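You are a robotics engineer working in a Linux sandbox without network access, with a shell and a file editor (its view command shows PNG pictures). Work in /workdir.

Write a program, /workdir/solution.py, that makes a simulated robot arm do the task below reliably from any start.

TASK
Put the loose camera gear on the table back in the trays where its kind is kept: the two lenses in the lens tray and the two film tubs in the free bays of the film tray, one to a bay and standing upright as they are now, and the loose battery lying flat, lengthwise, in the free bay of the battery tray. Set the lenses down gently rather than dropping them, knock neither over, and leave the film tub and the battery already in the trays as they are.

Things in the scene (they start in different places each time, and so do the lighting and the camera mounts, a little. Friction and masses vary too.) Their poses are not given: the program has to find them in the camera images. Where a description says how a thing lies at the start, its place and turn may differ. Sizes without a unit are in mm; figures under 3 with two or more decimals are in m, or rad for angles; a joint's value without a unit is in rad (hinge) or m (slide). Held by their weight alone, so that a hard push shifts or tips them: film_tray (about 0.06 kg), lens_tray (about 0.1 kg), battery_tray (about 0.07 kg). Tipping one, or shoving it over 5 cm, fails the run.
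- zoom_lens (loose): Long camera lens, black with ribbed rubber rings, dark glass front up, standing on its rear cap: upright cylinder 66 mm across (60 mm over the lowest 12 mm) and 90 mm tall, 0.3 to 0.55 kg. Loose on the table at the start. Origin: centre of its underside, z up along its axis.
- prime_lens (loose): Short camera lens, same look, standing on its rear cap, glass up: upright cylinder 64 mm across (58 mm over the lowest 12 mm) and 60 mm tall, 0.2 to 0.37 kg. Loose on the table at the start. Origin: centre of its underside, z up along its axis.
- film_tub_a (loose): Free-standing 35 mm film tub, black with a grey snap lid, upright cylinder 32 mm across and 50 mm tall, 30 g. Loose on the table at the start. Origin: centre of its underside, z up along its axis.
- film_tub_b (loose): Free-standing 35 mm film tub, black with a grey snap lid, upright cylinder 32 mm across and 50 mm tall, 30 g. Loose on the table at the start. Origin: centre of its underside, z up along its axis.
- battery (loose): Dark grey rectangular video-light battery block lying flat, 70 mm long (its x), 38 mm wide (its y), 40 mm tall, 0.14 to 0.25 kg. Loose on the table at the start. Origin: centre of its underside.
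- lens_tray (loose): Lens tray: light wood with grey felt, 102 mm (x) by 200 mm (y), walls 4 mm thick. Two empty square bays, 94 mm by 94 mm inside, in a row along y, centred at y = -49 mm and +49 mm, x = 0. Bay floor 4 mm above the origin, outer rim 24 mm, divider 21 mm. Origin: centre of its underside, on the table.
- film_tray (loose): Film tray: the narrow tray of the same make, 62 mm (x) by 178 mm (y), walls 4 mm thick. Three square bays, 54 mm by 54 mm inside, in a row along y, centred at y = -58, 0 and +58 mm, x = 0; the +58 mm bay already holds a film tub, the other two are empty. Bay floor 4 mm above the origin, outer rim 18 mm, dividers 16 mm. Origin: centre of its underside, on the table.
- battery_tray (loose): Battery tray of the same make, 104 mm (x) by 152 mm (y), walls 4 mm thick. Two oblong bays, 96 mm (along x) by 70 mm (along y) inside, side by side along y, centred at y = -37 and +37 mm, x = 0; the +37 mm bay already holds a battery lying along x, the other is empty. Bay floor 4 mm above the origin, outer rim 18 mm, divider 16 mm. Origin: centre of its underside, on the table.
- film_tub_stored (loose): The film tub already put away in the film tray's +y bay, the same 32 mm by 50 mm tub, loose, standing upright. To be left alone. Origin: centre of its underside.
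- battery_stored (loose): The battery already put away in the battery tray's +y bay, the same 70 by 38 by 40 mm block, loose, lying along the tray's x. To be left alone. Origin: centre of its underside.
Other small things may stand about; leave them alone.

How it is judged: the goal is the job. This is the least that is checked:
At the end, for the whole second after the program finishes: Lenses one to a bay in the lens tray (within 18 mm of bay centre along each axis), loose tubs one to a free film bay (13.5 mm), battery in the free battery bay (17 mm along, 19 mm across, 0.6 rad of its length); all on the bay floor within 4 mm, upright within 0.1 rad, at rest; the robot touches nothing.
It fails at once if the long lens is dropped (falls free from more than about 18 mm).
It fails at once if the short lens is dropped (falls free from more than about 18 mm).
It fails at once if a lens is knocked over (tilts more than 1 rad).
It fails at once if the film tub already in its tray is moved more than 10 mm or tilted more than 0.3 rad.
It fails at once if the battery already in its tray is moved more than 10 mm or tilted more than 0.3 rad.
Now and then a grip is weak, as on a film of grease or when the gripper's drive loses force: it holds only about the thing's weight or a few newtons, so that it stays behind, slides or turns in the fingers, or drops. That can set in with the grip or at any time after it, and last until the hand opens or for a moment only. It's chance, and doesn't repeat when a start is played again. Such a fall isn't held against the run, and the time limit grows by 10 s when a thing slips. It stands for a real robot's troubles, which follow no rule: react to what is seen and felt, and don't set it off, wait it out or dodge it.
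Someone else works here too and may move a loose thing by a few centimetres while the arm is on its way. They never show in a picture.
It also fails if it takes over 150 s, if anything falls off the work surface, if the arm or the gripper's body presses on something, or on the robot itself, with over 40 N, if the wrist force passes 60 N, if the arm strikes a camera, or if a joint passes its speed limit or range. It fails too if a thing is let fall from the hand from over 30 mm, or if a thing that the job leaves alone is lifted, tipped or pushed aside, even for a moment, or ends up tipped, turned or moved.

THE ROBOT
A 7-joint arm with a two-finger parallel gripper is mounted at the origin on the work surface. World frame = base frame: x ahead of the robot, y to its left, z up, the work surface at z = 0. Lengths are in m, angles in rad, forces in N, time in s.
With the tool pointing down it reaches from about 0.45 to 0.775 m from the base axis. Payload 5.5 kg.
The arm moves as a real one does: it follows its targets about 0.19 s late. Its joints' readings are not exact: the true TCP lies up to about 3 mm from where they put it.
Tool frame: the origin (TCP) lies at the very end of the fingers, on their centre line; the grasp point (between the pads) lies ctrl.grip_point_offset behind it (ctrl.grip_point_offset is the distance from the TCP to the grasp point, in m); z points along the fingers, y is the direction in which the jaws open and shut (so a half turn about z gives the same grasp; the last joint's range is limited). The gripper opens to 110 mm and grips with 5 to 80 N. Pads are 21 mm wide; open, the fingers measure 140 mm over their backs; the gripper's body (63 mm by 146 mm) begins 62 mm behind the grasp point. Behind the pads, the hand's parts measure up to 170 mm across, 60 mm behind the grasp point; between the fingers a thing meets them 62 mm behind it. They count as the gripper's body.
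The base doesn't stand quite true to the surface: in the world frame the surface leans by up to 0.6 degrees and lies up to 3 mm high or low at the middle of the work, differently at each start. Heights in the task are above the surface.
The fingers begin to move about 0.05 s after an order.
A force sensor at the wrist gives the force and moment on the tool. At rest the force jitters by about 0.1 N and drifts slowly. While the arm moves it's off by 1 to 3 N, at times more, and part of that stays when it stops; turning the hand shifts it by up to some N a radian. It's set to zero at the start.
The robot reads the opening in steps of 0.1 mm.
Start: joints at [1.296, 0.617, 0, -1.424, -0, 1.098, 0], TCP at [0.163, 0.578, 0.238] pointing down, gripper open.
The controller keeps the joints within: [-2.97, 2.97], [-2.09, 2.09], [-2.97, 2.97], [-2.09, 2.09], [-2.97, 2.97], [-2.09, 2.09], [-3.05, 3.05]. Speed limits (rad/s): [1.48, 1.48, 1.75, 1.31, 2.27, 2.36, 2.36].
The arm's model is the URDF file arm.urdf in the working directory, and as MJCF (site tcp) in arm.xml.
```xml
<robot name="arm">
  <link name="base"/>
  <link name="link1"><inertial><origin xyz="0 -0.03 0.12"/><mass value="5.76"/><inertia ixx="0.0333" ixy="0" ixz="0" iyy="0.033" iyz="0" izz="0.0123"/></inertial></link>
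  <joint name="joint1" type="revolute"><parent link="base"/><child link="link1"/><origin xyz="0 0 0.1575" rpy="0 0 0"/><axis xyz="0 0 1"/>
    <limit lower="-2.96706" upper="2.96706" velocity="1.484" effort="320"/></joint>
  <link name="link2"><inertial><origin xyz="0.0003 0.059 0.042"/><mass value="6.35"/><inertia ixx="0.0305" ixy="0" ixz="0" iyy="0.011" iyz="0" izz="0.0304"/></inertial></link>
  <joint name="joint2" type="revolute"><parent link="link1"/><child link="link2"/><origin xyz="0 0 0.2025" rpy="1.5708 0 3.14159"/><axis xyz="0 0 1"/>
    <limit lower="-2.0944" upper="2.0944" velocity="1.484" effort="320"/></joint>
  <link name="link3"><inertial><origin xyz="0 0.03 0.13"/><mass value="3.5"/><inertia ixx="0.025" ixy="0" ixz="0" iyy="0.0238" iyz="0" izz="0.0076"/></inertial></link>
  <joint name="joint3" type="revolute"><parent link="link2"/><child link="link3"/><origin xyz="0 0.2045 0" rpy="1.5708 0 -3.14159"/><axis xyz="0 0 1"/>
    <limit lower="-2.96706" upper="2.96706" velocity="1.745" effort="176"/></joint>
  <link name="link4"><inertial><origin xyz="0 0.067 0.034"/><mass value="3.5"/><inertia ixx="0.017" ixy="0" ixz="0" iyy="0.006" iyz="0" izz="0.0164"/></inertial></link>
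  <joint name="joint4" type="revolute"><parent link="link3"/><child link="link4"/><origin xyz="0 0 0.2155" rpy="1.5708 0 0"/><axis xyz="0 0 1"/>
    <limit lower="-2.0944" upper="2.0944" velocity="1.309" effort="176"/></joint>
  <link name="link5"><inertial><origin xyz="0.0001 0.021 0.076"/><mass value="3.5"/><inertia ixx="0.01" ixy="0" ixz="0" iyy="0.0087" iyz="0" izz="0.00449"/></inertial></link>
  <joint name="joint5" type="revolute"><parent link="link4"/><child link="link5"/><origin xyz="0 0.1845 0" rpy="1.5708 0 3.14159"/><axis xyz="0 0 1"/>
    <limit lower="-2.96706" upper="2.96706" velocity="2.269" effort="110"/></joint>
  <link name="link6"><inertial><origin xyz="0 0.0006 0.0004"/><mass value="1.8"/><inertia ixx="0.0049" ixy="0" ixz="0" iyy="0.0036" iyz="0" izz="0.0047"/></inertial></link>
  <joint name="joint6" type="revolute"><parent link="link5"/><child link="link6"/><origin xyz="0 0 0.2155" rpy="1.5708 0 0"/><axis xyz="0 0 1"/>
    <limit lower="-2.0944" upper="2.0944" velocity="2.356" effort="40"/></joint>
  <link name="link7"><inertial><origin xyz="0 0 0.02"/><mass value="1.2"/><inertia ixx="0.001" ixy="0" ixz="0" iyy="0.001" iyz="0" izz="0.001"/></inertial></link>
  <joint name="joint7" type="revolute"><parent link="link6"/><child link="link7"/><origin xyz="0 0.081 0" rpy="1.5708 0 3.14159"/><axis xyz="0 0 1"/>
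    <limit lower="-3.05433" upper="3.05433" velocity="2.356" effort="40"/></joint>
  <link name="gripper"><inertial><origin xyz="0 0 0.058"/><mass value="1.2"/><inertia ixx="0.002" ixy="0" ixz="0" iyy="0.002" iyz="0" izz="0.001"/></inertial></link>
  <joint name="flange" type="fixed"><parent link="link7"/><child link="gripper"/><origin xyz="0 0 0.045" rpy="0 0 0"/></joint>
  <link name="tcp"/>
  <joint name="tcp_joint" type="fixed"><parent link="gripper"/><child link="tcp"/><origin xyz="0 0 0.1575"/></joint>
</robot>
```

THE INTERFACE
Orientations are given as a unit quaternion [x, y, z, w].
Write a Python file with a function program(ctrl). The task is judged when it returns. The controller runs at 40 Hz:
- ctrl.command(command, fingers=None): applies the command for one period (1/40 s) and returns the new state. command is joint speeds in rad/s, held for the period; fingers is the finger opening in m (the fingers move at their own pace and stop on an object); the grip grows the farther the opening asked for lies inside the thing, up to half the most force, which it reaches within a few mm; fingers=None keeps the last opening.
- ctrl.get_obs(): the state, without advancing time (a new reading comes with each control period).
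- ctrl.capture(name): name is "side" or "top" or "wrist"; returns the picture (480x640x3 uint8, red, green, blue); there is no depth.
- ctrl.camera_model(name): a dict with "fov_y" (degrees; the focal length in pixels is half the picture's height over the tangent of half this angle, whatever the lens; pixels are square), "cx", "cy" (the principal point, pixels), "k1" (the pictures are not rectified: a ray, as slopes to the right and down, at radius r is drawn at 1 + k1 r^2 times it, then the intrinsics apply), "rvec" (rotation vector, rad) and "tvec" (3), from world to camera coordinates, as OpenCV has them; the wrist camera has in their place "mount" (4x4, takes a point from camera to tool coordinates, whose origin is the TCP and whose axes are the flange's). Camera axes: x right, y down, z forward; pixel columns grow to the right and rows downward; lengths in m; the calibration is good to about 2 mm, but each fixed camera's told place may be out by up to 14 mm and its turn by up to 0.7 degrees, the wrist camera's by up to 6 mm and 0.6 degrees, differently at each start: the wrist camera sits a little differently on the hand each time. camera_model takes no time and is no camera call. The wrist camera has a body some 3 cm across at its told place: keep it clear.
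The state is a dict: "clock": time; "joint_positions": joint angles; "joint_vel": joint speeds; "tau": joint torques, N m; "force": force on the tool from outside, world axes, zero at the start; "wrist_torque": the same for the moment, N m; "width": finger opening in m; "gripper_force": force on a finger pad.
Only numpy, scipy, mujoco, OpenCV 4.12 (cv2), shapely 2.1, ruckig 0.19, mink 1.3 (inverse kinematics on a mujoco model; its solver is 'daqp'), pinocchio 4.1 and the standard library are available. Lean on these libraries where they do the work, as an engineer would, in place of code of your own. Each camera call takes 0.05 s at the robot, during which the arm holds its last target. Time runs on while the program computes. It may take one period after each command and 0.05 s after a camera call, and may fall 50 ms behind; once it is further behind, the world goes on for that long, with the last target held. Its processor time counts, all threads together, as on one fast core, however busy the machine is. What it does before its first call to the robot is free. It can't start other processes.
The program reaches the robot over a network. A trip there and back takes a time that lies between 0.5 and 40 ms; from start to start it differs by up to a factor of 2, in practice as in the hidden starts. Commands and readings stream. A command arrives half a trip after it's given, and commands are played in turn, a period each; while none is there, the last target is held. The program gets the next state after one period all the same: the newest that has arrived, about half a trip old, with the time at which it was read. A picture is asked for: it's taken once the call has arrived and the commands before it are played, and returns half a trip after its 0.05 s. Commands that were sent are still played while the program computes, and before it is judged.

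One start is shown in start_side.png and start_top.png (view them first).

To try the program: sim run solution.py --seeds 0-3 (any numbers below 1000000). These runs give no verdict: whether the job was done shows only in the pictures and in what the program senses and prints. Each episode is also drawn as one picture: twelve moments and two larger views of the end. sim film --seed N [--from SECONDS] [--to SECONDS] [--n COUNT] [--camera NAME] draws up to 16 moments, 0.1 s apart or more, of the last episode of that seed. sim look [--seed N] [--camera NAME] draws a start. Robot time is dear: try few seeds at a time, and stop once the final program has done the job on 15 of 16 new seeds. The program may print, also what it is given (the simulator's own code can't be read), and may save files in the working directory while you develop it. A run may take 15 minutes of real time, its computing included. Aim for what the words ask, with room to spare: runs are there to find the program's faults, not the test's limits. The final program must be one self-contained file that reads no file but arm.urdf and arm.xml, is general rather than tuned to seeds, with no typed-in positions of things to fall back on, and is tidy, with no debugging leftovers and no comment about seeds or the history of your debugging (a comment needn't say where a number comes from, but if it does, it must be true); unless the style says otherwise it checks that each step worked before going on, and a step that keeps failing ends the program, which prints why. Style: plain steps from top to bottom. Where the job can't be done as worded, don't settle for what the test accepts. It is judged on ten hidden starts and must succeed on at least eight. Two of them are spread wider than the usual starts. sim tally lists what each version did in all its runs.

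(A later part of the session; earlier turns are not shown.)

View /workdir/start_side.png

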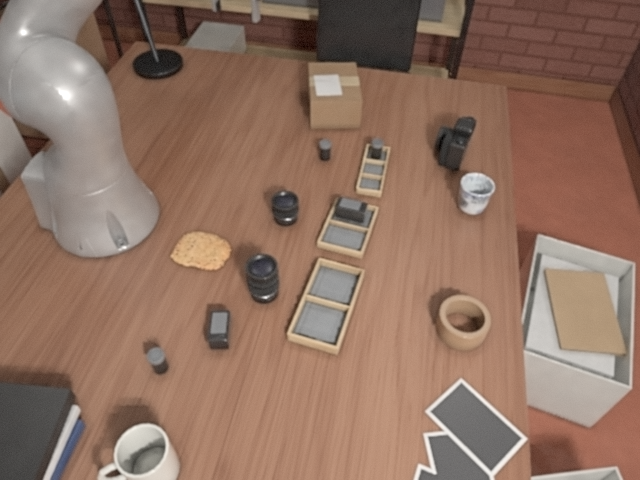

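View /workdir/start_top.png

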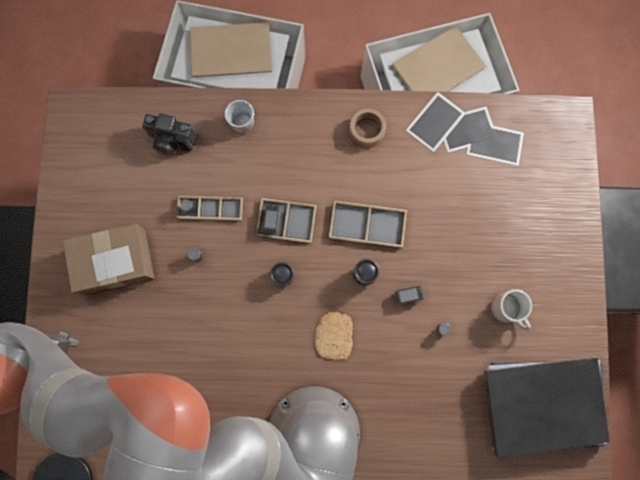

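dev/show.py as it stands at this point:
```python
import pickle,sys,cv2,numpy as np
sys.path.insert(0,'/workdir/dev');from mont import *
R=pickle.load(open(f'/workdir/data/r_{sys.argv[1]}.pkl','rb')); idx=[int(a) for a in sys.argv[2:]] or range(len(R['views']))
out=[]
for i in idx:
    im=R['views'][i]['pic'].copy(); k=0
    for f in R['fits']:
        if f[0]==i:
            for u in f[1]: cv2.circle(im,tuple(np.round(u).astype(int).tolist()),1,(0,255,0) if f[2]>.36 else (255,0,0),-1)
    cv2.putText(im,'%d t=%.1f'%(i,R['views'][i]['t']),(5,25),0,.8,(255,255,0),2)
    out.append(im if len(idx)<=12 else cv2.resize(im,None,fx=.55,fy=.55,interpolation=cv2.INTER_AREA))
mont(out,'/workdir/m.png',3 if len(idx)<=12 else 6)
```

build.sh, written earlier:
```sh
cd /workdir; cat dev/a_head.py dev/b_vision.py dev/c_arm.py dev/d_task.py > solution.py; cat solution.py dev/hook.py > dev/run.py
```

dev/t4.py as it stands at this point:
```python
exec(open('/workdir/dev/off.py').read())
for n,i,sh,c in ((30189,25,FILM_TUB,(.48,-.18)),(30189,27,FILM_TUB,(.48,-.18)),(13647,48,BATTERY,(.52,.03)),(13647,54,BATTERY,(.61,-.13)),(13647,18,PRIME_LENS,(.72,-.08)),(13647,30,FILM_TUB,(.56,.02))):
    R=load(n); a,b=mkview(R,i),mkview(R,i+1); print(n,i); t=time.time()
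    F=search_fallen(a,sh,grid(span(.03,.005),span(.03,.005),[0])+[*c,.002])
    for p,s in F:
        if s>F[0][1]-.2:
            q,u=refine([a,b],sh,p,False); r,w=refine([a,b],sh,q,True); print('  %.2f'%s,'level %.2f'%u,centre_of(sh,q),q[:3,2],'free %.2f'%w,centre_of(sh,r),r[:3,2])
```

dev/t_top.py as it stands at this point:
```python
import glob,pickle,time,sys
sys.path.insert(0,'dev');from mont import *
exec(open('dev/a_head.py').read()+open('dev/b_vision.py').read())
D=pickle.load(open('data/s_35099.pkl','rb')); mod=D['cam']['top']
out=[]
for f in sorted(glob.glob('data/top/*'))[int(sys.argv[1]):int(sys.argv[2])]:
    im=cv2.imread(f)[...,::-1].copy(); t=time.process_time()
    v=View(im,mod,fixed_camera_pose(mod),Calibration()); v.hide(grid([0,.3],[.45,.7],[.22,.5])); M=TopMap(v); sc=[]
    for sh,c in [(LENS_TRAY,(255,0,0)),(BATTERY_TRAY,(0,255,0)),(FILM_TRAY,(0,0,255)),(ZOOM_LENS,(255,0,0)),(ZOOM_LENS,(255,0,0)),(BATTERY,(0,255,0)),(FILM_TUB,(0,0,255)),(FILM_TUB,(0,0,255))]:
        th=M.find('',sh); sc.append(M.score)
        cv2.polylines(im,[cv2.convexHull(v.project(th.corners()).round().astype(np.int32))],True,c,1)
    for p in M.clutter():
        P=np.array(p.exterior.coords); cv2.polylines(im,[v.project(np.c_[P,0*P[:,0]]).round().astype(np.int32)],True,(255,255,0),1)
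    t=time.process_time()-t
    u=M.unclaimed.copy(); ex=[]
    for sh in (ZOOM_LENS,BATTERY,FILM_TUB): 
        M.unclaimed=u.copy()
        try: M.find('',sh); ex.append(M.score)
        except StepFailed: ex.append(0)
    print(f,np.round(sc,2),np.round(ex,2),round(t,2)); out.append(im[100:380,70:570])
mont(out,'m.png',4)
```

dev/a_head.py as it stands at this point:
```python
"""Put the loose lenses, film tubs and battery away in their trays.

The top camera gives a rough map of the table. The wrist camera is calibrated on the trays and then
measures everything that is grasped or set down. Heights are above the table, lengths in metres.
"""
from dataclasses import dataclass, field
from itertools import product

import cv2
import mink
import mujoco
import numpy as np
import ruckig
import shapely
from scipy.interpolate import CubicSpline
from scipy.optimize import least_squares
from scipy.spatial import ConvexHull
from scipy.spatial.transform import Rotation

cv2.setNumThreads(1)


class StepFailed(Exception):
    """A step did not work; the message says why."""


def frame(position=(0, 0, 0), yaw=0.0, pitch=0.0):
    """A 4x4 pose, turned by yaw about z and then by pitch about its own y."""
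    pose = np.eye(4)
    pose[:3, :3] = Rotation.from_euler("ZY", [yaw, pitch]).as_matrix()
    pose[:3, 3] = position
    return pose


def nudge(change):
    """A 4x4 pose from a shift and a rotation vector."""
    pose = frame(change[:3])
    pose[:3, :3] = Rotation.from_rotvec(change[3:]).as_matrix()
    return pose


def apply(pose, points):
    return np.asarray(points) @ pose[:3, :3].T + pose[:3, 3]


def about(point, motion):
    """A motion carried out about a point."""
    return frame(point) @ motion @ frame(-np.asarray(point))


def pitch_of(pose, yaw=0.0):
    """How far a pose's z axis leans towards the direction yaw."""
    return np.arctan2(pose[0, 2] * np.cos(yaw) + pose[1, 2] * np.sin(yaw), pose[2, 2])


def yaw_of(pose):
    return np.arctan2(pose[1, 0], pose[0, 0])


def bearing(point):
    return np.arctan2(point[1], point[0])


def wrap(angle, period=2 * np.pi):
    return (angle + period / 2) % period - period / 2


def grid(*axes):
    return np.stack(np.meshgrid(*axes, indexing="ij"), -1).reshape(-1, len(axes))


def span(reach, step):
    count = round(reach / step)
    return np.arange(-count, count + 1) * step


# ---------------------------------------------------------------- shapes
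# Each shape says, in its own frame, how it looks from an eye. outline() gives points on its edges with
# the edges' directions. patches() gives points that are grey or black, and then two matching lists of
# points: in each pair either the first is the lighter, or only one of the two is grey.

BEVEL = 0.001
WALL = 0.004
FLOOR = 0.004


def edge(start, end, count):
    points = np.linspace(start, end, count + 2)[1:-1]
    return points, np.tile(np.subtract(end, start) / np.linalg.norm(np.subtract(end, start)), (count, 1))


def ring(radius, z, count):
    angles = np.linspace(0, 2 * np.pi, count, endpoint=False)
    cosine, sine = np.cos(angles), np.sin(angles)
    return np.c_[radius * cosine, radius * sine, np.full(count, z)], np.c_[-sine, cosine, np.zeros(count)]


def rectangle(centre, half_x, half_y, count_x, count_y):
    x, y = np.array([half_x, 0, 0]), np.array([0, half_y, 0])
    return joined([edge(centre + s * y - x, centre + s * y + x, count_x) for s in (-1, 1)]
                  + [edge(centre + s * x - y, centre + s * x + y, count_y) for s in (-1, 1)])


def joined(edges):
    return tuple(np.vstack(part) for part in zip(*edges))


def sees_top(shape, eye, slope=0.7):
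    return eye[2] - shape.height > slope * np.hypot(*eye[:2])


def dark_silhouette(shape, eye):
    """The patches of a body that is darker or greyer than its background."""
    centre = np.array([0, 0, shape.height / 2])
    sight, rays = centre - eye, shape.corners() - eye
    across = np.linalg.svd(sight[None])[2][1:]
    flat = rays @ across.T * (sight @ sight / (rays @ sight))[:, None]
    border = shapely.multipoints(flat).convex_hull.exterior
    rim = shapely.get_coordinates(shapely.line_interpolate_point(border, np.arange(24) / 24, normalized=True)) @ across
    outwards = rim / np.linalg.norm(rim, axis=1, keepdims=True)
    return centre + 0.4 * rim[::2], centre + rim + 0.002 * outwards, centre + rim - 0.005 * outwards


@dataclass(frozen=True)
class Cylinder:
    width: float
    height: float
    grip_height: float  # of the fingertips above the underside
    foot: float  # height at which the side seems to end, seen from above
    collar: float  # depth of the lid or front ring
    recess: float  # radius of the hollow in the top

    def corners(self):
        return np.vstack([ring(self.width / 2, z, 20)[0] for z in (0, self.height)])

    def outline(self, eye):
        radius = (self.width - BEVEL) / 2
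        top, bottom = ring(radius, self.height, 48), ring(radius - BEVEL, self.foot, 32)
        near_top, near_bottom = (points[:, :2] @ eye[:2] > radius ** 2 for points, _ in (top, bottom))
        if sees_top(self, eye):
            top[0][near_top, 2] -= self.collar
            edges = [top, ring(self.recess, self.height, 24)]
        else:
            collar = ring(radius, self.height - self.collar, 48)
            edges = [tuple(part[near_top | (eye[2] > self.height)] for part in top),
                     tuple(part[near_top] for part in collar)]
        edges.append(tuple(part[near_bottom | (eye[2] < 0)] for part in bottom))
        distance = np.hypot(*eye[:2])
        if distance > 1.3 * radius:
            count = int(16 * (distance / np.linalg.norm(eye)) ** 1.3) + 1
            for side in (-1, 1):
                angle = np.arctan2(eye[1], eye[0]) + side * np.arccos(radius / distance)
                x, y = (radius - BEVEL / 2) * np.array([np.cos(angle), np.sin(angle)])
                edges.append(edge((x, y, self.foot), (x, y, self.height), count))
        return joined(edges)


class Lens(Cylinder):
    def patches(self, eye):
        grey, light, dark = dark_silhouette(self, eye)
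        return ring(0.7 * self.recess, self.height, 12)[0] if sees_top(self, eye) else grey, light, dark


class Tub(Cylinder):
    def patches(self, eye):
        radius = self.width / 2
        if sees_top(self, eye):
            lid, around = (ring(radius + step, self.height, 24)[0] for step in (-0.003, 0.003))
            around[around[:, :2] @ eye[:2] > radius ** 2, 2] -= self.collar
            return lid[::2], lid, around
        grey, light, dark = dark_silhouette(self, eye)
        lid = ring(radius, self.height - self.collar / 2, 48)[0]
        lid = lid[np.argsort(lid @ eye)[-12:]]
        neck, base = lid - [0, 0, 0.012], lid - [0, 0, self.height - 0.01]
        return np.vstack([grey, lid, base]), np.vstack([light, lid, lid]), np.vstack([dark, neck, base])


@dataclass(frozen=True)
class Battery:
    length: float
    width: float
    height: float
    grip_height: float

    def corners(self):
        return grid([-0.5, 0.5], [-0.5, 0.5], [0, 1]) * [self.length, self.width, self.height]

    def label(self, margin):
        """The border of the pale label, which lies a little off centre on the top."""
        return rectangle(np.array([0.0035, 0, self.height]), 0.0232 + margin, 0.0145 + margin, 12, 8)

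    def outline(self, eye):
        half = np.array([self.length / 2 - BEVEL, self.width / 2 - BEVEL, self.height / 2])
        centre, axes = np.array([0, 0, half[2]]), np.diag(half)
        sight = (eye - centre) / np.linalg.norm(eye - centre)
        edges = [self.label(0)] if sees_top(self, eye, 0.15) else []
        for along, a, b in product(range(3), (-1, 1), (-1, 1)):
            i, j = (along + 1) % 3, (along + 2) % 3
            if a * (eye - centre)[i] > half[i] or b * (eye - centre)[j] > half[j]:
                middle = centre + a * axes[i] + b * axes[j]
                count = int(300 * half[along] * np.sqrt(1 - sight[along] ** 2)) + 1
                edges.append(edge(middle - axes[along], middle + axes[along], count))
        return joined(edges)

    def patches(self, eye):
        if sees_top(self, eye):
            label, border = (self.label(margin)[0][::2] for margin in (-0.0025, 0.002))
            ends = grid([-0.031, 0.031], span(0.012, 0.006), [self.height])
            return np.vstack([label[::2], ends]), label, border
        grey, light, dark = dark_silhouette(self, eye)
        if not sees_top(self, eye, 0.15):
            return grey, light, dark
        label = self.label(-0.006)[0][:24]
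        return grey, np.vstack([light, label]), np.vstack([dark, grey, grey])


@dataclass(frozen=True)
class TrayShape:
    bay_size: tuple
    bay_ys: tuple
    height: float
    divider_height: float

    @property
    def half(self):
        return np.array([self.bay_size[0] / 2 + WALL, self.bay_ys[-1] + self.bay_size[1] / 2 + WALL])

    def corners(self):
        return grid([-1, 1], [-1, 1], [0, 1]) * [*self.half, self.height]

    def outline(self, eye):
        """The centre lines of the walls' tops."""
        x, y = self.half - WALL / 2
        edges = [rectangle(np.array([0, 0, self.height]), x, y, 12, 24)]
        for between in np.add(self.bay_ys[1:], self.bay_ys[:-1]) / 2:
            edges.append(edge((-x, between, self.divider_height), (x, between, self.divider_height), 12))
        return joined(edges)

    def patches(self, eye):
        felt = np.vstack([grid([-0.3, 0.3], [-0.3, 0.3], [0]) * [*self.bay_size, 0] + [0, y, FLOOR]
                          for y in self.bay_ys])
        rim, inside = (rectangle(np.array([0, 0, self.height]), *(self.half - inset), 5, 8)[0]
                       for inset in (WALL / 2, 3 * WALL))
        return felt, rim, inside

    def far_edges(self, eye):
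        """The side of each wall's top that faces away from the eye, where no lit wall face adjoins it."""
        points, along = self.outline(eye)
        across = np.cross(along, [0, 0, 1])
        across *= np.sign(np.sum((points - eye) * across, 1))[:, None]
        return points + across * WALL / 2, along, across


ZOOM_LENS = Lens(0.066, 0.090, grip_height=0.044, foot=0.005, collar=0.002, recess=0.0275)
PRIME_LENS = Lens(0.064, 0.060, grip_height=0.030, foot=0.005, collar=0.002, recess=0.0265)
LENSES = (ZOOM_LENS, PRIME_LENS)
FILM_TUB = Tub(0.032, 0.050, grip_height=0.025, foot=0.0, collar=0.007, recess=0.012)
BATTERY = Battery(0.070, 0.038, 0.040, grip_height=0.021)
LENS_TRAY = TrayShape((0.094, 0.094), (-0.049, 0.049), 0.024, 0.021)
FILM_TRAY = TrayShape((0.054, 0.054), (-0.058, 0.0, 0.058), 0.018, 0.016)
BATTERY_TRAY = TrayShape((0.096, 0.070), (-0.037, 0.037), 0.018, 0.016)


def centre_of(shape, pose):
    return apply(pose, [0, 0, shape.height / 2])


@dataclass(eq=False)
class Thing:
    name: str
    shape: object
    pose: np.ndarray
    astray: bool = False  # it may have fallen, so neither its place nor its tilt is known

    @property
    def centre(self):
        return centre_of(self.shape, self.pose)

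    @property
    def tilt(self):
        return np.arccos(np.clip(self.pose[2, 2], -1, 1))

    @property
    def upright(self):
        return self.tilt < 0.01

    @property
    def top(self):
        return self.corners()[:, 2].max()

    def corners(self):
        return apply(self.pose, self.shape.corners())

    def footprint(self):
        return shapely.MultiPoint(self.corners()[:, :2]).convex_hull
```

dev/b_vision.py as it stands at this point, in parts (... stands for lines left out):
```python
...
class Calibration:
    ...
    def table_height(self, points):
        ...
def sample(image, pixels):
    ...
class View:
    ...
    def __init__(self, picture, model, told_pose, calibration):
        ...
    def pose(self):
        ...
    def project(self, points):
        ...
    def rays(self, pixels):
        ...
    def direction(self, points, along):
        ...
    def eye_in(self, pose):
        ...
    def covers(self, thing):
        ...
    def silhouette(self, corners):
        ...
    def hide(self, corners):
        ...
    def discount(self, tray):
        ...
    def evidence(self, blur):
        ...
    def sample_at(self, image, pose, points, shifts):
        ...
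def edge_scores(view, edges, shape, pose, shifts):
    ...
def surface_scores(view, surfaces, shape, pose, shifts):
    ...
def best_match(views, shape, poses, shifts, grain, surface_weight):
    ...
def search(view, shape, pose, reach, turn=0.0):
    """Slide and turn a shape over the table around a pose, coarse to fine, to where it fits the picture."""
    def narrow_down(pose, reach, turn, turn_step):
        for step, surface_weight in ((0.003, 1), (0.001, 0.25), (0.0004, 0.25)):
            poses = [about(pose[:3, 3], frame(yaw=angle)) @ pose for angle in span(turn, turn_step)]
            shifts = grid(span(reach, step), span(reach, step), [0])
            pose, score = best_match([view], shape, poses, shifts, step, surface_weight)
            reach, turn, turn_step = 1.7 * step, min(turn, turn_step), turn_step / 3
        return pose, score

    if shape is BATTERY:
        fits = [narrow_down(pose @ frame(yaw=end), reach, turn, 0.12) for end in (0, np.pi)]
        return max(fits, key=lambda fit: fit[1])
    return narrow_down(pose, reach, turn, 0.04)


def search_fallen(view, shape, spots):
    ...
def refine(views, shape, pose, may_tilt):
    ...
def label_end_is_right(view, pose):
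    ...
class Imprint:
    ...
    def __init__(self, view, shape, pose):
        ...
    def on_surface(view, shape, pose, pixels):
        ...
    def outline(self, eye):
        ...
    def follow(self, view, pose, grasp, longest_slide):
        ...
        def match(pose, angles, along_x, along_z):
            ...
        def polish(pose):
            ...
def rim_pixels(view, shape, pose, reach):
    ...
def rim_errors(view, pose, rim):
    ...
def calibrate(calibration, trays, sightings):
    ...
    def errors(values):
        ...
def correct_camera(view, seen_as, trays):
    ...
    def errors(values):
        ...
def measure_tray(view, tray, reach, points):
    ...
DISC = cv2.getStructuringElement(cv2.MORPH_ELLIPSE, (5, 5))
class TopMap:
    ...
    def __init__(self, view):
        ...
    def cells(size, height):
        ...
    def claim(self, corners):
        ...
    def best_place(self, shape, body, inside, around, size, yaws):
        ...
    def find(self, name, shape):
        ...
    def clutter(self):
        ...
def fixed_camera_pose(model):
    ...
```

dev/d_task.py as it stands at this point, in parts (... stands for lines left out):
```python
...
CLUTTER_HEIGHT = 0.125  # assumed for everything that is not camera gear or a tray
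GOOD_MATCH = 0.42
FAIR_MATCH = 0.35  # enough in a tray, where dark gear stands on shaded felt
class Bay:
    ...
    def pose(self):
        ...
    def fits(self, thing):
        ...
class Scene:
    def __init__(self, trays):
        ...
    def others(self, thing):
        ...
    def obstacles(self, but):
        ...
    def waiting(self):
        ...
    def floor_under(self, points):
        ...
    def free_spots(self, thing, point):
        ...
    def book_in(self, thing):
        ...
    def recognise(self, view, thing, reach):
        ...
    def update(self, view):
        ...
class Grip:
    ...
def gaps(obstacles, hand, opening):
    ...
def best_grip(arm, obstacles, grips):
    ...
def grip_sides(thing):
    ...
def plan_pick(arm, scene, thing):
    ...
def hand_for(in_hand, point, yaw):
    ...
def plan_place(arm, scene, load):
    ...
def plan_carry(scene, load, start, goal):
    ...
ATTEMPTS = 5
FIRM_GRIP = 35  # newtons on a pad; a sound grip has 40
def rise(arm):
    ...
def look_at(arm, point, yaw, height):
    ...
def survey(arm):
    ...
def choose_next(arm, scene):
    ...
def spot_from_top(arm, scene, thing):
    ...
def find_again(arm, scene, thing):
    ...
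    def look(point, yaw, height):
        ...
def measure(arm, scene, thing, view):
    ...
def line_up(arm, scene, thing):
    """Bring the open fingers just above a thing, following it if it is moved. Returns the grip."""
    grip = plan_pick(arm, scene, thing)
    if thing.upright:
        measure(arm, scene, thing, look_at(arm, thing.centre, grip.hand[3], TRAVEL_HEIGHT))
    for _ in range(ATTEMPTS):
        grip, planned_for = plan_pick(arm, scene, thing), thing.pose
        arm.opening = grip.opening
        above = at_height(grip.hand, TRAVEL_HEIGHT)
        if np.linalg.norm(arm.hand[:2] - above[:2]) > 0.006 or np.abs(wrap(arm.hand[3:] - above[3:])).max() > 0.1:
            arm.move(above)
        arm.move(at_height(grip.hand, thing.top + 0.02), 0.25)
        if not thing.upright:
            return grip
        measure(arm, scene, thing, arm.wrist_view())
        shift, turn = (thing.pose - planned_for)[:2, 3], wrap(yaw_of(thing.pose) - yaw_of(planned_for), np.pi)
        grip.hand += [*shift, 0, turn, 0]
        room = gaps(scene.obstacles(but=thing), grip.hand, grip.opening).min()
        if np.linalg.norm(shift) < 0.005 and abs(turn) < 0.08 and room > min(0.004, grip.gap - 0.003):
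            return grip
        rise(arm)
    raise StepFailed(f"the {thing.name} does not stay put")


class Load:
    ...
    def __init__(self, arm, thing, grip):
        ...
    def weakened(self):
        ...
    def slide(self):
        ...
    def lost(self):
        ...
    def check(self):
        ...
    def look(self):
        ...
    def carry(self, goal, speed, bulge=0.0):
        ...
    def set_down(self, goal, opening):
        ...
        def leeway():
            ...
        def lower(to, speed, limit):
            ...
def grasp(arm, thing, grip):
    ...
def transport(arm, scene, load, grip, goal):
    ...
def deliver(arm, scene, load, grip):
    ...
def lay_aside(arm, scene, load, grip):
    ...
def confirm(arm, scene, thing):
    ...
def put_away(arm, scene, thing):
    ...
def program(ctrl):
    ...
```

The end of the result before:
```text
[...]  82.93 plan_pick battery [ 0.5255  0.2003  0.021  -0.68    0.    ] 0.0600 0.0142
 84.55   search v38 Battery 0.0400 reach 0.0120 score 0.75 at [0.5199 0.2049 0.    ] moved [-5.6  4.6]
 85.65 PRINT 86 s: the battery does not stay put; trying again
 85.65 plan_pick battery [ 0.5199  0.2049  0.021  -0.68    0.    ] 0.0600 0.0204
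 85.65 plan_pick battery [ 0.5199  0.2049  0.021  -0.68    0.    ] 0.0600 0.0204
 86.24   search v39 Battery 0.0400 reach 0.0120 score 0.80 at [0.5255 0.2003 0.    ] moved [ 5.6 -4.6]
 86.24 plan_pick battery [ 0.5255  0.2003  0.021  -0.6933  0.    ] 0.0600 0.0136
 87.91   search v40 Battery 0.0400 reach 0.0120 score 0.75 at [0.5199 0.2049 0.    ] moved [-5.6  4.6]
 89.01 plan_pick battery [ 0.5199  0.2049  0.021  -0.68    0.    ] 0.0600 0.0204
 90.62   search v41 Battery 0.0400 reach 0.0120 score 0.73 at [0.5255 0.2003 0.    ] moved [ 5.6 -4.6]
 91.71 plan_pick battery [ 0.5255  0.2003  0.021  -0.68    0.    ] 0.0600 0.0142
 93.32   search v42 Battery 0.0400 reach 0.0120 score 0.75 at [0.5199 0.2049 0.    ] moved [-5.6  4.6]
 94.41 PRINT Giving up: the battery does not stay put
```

```bash
cd /workdir && python dev/show.py 82644 31 32 33
```

View /workdir/m.png

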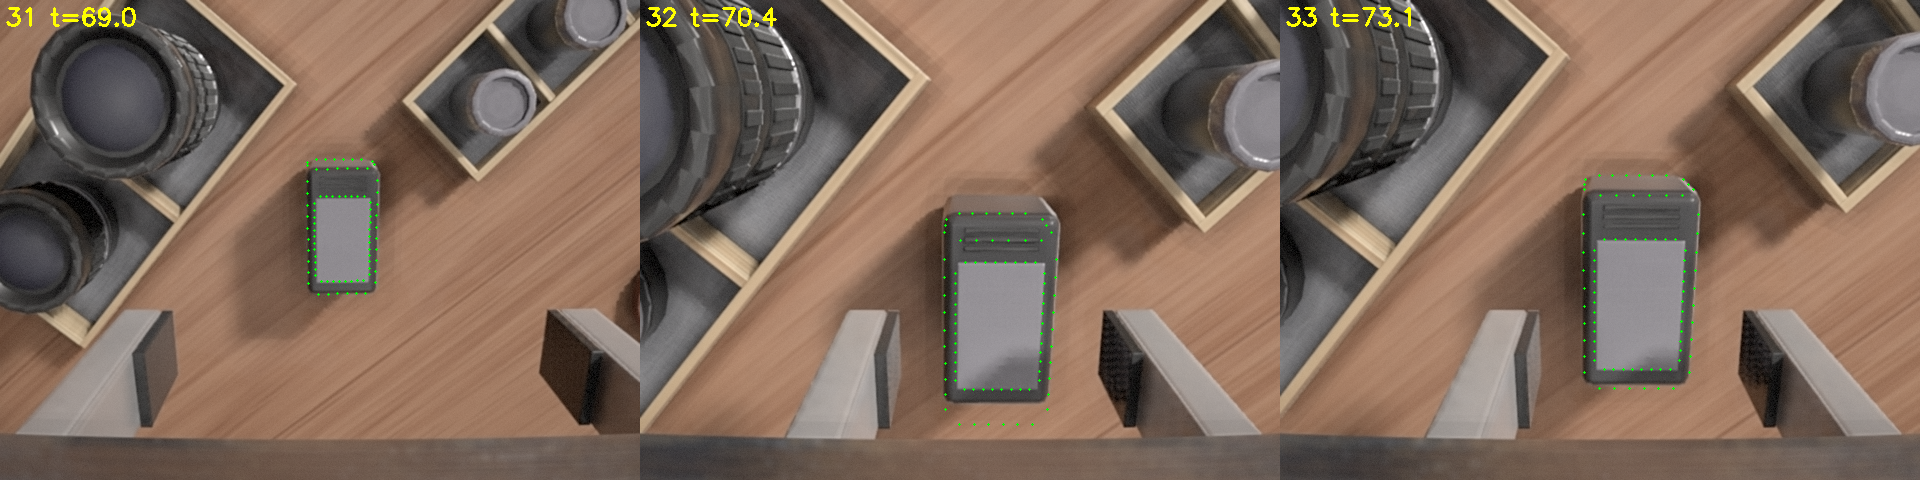

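```bash
cd /workdir && cat > dev/t7.py <<'P'
exec(open('/workdir/dev/off.py').read())
import os
def battery_views():
    out=[]
    for f in sorted(glob.glob('/workdir/data/r_*.pkl'),key=os.path.getmtime):
        rid=re.search(r'r_(\d+)',f).group(1); R=load(rid); seen=set()
        for ft in R['fits']:
            if len(ft)>5 and ft[3]=='Battery' and ft[0]>6 and ft[0] not in seen and ft[2]>0.55 and ft[5][2,2]>.99 and (rid!='82644' or ft[0]<35):
                v=mkview(R,ft[0])
                if np.linalg.norm(v.hand[:2,3]-ft[5][:2,3])<.03: seen.add(ft[0]); out.append((rid,ft[0],v,ft[5]))
    return out
def both(v,pose):
    res=[]
    for end in (0,np.pi):
        p=pose@frame(yaw=end); reach,turn,ts=0.012,0.24,0.12
        for step,sw in ((0.003,1),(0.001,.25),(0.0004,.25)):
            poses=[about(p[:3,3],frame(yaw=a))@p for a in span(turn,ts)]
            p,s=best_match([v],BATTERY,poses,grid(span(reach,step),span(reach,step),[0]),step,sw)
            reach,turn,ts=1.7*step,min(turn,ts),ts/3
        res.append((p,s))
    return res
if __name__=='__main__':
  ims=[]
  for rid,i,v,pose in battery_views():
    r=both(v,pose); print(rid,i,'z %.3f'%v.hand[2,3],'%.2f %.2f'%(r[0][1],r[1][1]))
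    p=r[0][0]
    g=grid(span(.045,.0002),span(.025,.0002),[.04]); px=v.project(apply(p,g)).reshape(451,251,2)
    im=sample(v.colour,px).astype(np.uint8).copy()
    for x in (-.035,.035): cv2.line(im,(0,int(225+x/.0002)),(40,int(225+x/.0002)),(0,255,0),1)
    e=v.eye_in(p); cv2.putText(im,'%s %d ex%.0f'%(rid,i,e[0]*1e3),(2,14),0,.5,(255,255,0),1)
    if v.hand[2,3]<.1: ims.append(im)
  ims+= [ims[0]*0]*(-len(ims)%7)
  cv2.imwrite('/workdir/m.png',np.vstack([np.hstack(ims[k:k+7]) for k in range(0,len(ims),7)])[...,::-1])
P
python dev/t7.py
```

View /workdir/m.png

```text
31605 15 z 0.180 0.74 0.54
31605 16 z 0.060 0.67 0.54
31605 17 z 0.086 0.63 0.45
66576 22 z 0.170 0.72 0.51
66576 23 z 0.060 0.67 0.52
66576 26 z 0.160 0.79 0.69
74546 17 z 0.170 0.78 0.56
74546 18 z 0.060 0.70 0.54
74546 21 z 0.160 0.74 0.68
76067 17 z 0.170 0.80 0.58
76067 18 z 0.060 0.73 0.57
76067 21 z 0.160 0.81 0.70
35943 25 z 0.165 0.76 0.54
35943 29 z 0.165 0.70 0.63
3481 31 z 0.165 0.66 0.75
3481 32 z 0.060 0.64 0.72
3481 36 z 0.165 0.74 0.71
64909 25 z 0.165 0.79 0.60
64909 26 z 0.060 0.73 0.74
64909 30 z 0.165 0.73 0.62
2029 31 z 0.165 0.78 0.57
2029 32 z 0.060 0.75 0.57
2029 36 z 0.165 0.77 0.70
27165 24 z 0.165 0.75 0.52
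27165 25 z 0.060 0.73 0.71
27165 29 z 0.165 0.74 0.65
22983 25 z 0.165 0.71 0.51
22983 26 z 0.060 0.67 0.51
22983 30 z 0.165 0.78 0.74
42586 19 z 0.165 0.78 0.57
42586 20 z 0.060 0.66 0.48
42586 24 z 0.165 0.73 0.66
13647 33 z 0.165 0.82 0.58
13647 34 z 0.060 0.69 0.54
13647 48 z 0.165 0.76 0.71
59430 31 z 0.165 0.78 0.63
59430 32 z 0.060 0.77 0.76
59430 36 z 0.165 0.78 0.64
81792 31 z 0.165 0.79 0.60
81792 32 z 0.060 0.77 0.60
81792 36 z 0.165 0.75 0.69
30189 42 z 0.165 0.79 0.55
30189 43 z 0.060 0.69 0.53
30189 47 z 0.165 0.84 0.74
82644 31 z 0.165 0.79 0.58
82644 32 z 0.060 0.75 0.74
82644 33 z 0.060 0.73 0.57
82644 34 z 0.060 0.75 0.72
```

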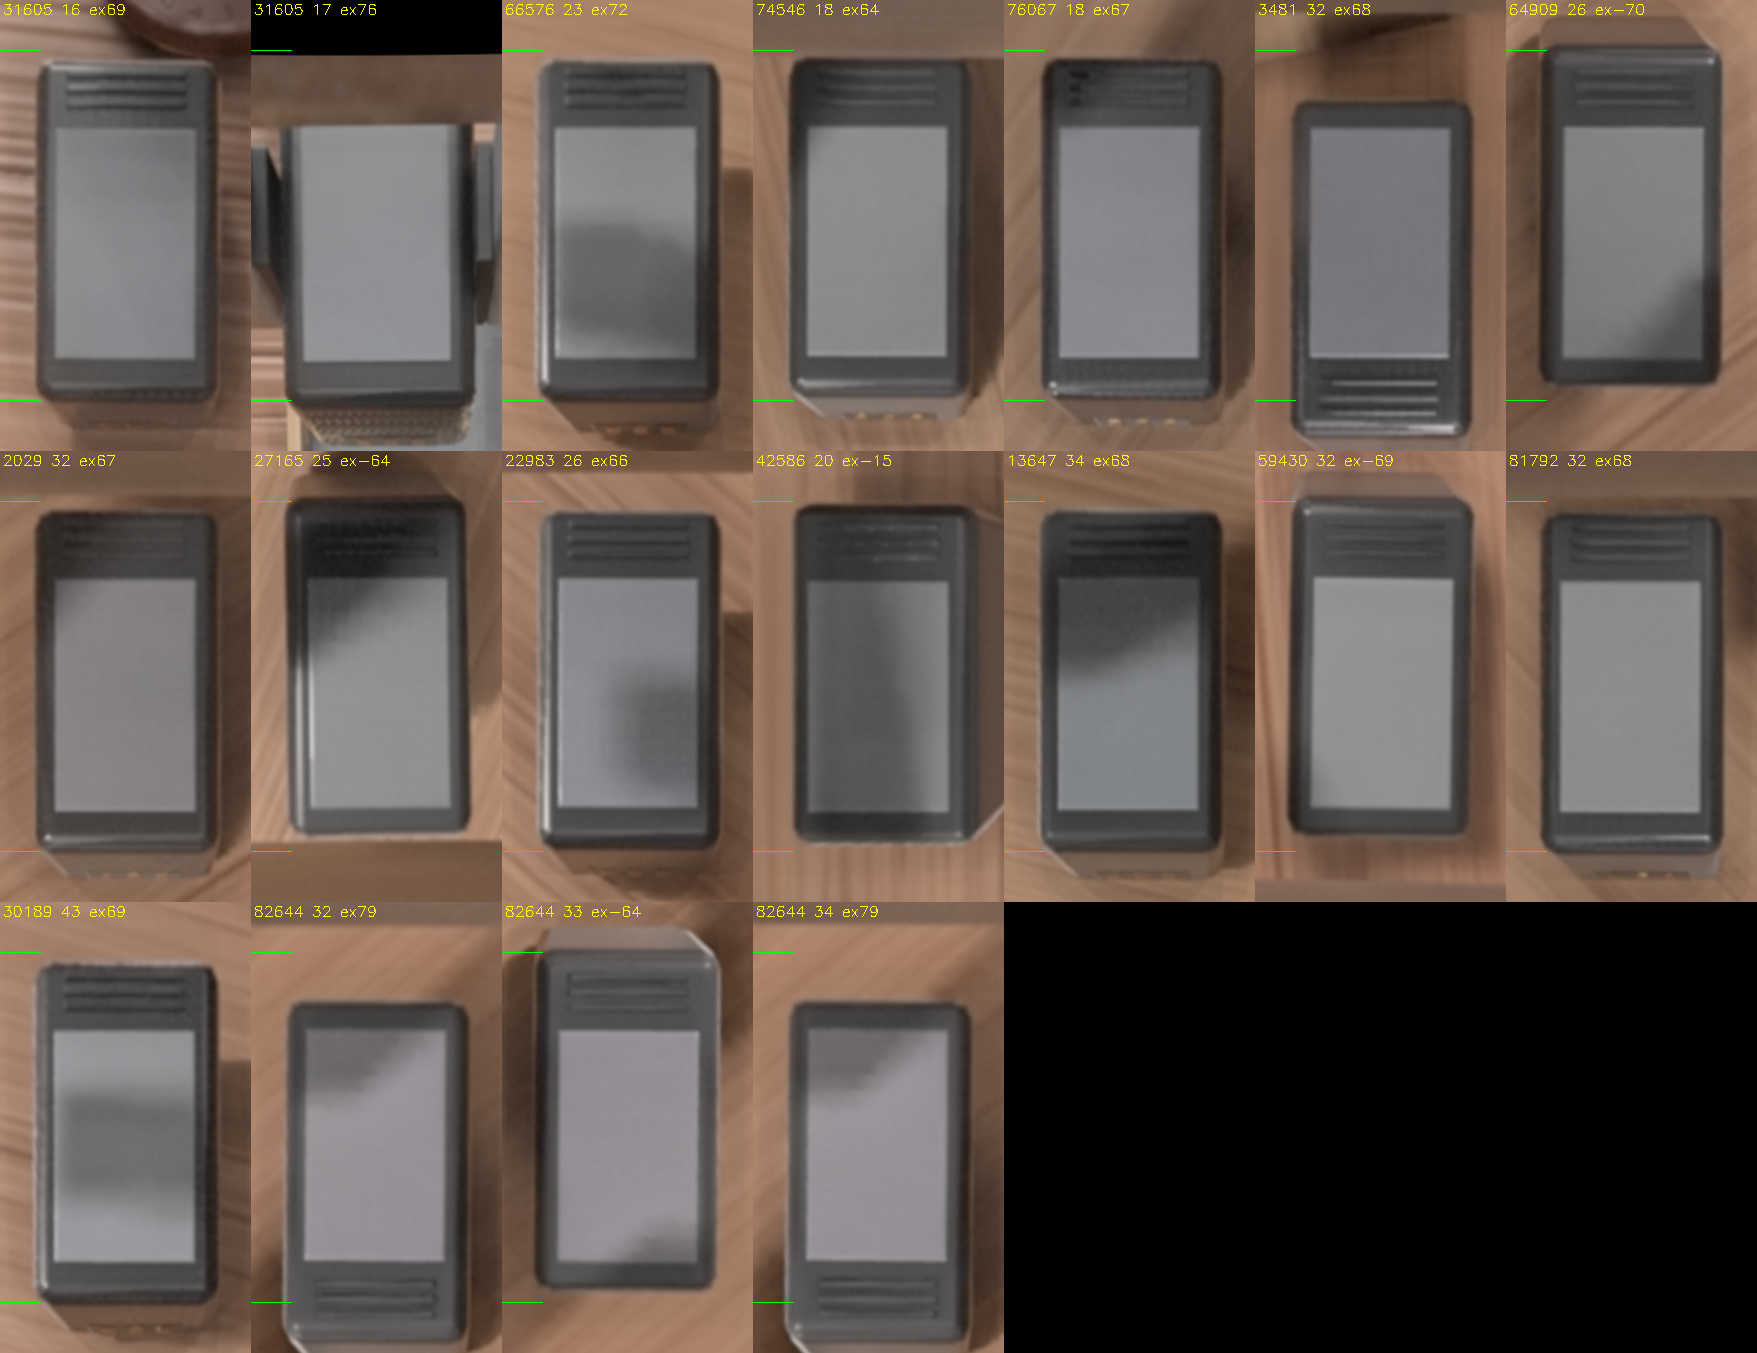

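```bash
cd /workdir && cat > dev/t8.py <<'P'
__name__='x'
exec(open('/workdir/dev/t7.py').read())
V=battery_views()
V=[(rid,i,v,(both(v,p)[1][0] if (rid,i) in (('3481',31),('3481',32),('82644',32),('82644',34)) else p)) for rid,i,v,p in V if (rid,i)!=('31605',17)]
def mk(drop,ribs,off):
    def label(self, margin): return rectangle(np.array([off, 0, self.height]), 0.0232 + margin, 0.0145 + margin, 12, 8)
    def outline(self, eye):
        half = np.array([self.length / 2 - BEVEL, self.width / 2 - BEVEL, (self.height-drop) / 2])
        centre, axes = np.array([0, 0, half[2]]), np.diag(half)
        sight = (eye - centre) / np.linalg.norm(eye - centre)
        edges = [self.label(0)]+[edge((x,-.012,self.height),(x,.012,self.height),ribs) for x in (-.024,-.027,-.030) if ribs] if sees_top(self, eye, 0.15) else []
        for along, a, b in product(range(3), (-1, 1), (-1, 1)):
            i, j = (along + 1) % 3, (along + 2) % 3
            if a * (eye - centre)[i] > half[i] or b * (eye - centre)[j] > half[j]:
                middle = centre + a * axes[i] + b * axes[j]
                count = int(300 * half[along] * np.sqrt(1 - sight[along] ** 2)) + 1
                edges.append(edge(middle - axes[along], middle + axes[along], count))
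        return joined(edges)
    Battery.outline=outline; Battery.label=label
for prm in [(0,0,.0035),(.0015,0,.0035),(.0025,0,.0035),(.0015,6,.0035),(.0025,6,.0035),(.002,6,.004),(.002,9,.004)]:
    mk(*prm); r=np.array([[s for _,s in both(v,p)] for _,_,v,p in V]); m=r[:,0]-r[:,1]
    print(prm,'score mean %.2f min %.2f margin mean %.2f'%(r[:,0].mean(),r[:,0].min(),m.mean()),[(V[k][0],V[k][1],round(float(m[k]),2)) for k in np.argsort(m)[:5]])
P
python dev/t8.py
```

```text
(0, 0, 0.0035) score mean 0.75 min 0.66 margin mean 0.13 [('82644', 34, -0.03), ('82644', 32, -0.01), ('64909', 26, -0.01), ('59430', 32, 0.01), ('27165', 25, 0.02)]
(0.0015, 0, 0.0035) score mean 0.75 min 0.68 margin mean 0.14 [('27165', 25, 0.01), ('59430', 32, 0.01), ('82644', 34, 0.01), ('82644', 32, 0.01), ('81792', 36, 0.02)]
(0.0025, 0, 0.0035) score mean 0.75 min 0.68 margin mean 0.14 [('59430', 32, 0.01), ('27165', 25, 0.02), ('82644', 34, 0.02), ('81792', 36, 0.02), ('3481', 36, 0.03)]
(0.0015, 6, 0.0035) score mean 0.70 min 0.61 margin mean 0.11 [('27165', 25, -0.04), ('13647', 48, -0.02), ('59430', 32, -0.02), ('82644', 34, -0.01), ('35943', 29, -0.01)]
(0.0025, 6, 0.0035) score mean 0.70 min 0.61 margin mean 0.11 [('27165', 25, -0.03), ('59430', 32, -0.02), ('13647', 48, -0.02), ('35943', 29, -0.01), ('81792', 36, -0.0)]
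(0.002, 6, 0.004) score mean 0.70 min 0.62 margin mean 0.11 [('81792', 36, -0.03), ('59430', 32, -0.02), ('13647', 48, -0.02), ('27165', 25, -0.02), ('82644', 34, -0.01)]
(0.002, 9, 0.004) score mean 0.68 min 0.58 margin mean 0.10 [('13647', 48, -0.05), ('35943', 29, -0.04), ('27165', 25, -0.04), ('59430', 32, -0.03), ('81792', 36, -0.03)]
```

```bash
cd /workdir && python - <<'P'
def sub(f,a,b):
    s=open(f).read(); assert s.count(a)==1,(a,s.count(a)); open(f,'w').write(s.replace(a,b))
sub('dev/a_head.py',"half = np.array([self.length / 2 - BEVEL, self.width / 2 - BEVEL, self.height / 2])","half = np.array([self.length, self.width, self.height]) / 2 - BEVEL")
sub('dev/b_vision.py',"""        fits = [narrow_down(pose @ frame(yaw=end), reach, turn, 0.12) for end in (0, np.pi)]
        return max(fits, key=lambda fit: fit[1])
""","""        # Its two ends look much alike, so it takes a clearly better fit to swap them.
        kept, swapped = (narrow_down(pose @ frame(yaw=end), reach, turn, 0.12) for end in (0, np.pi))
        return swapped if swapped[1] > kept[1] + 0.05 else kept
""")
sub('dev/d_task.py',"grip, planned_for = plan_pick(arm, scene, thing), thing.pose","grip, planned_for, shape = plan_pick(arm, scene, thing), thing.pose, thing.shape")
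sub('dev/d_task.py',"""        if np.linalg.norm(shift) < 0.005 and abs(turn) < 0.08 and room > min(0.004, grip.gap - 0.003):
""","""        plan_holds = thing.shape is shape and np.linalg.norm(shift) < 0.01 and abs(turn) < 0.08
        if plan_holds and room > min(0.004, grip.gap - 0.003):
""")
P
sh dev/build.sh; cat > dev/t9.py <<'P'
__name__='x'
exec(open('/workdir/dev/t7.py').read())
V=battery_views()
bad=0
for rid,i,v,p in V:
    if (rid,i)==('31605',17): continue
    if (rid,i) in (('3481',31),('3481',32),('82644',32),('82644',34)): p=both(v,p)[1][0]
    a=search(v,BATTERY,p,.012,.24)[0]; w=search(v,BATTERY,p@frame((.007,0,0),np.pi),.012,.24)[0]
    print(rid,i,'z%.2f'%v.hand[2,3],'kept' if a[:3,0]@p[:3,0]>0 else 'LOST','%.1f'%(1e3*np.linalg.norm((a-p)[:2,3])),'| from wrong end:', 'corrected' if w[:3,0]@p[:3,0]>0 else 'stays')
P
python dev/t9.py | awk '{print}' | column -c 200
for s in 203 204 205; do :; done
python - <<'P'
import cv2,numpy as np
cv2.imwrite('/workdir/m.png',np.vstack([cv2.imread(f'/workdir/pics/film_32_{s}.png')[675:] for s in (203,204,205)]))
P
```

View /workdir/m.png

```text
bash: column: command not found
```

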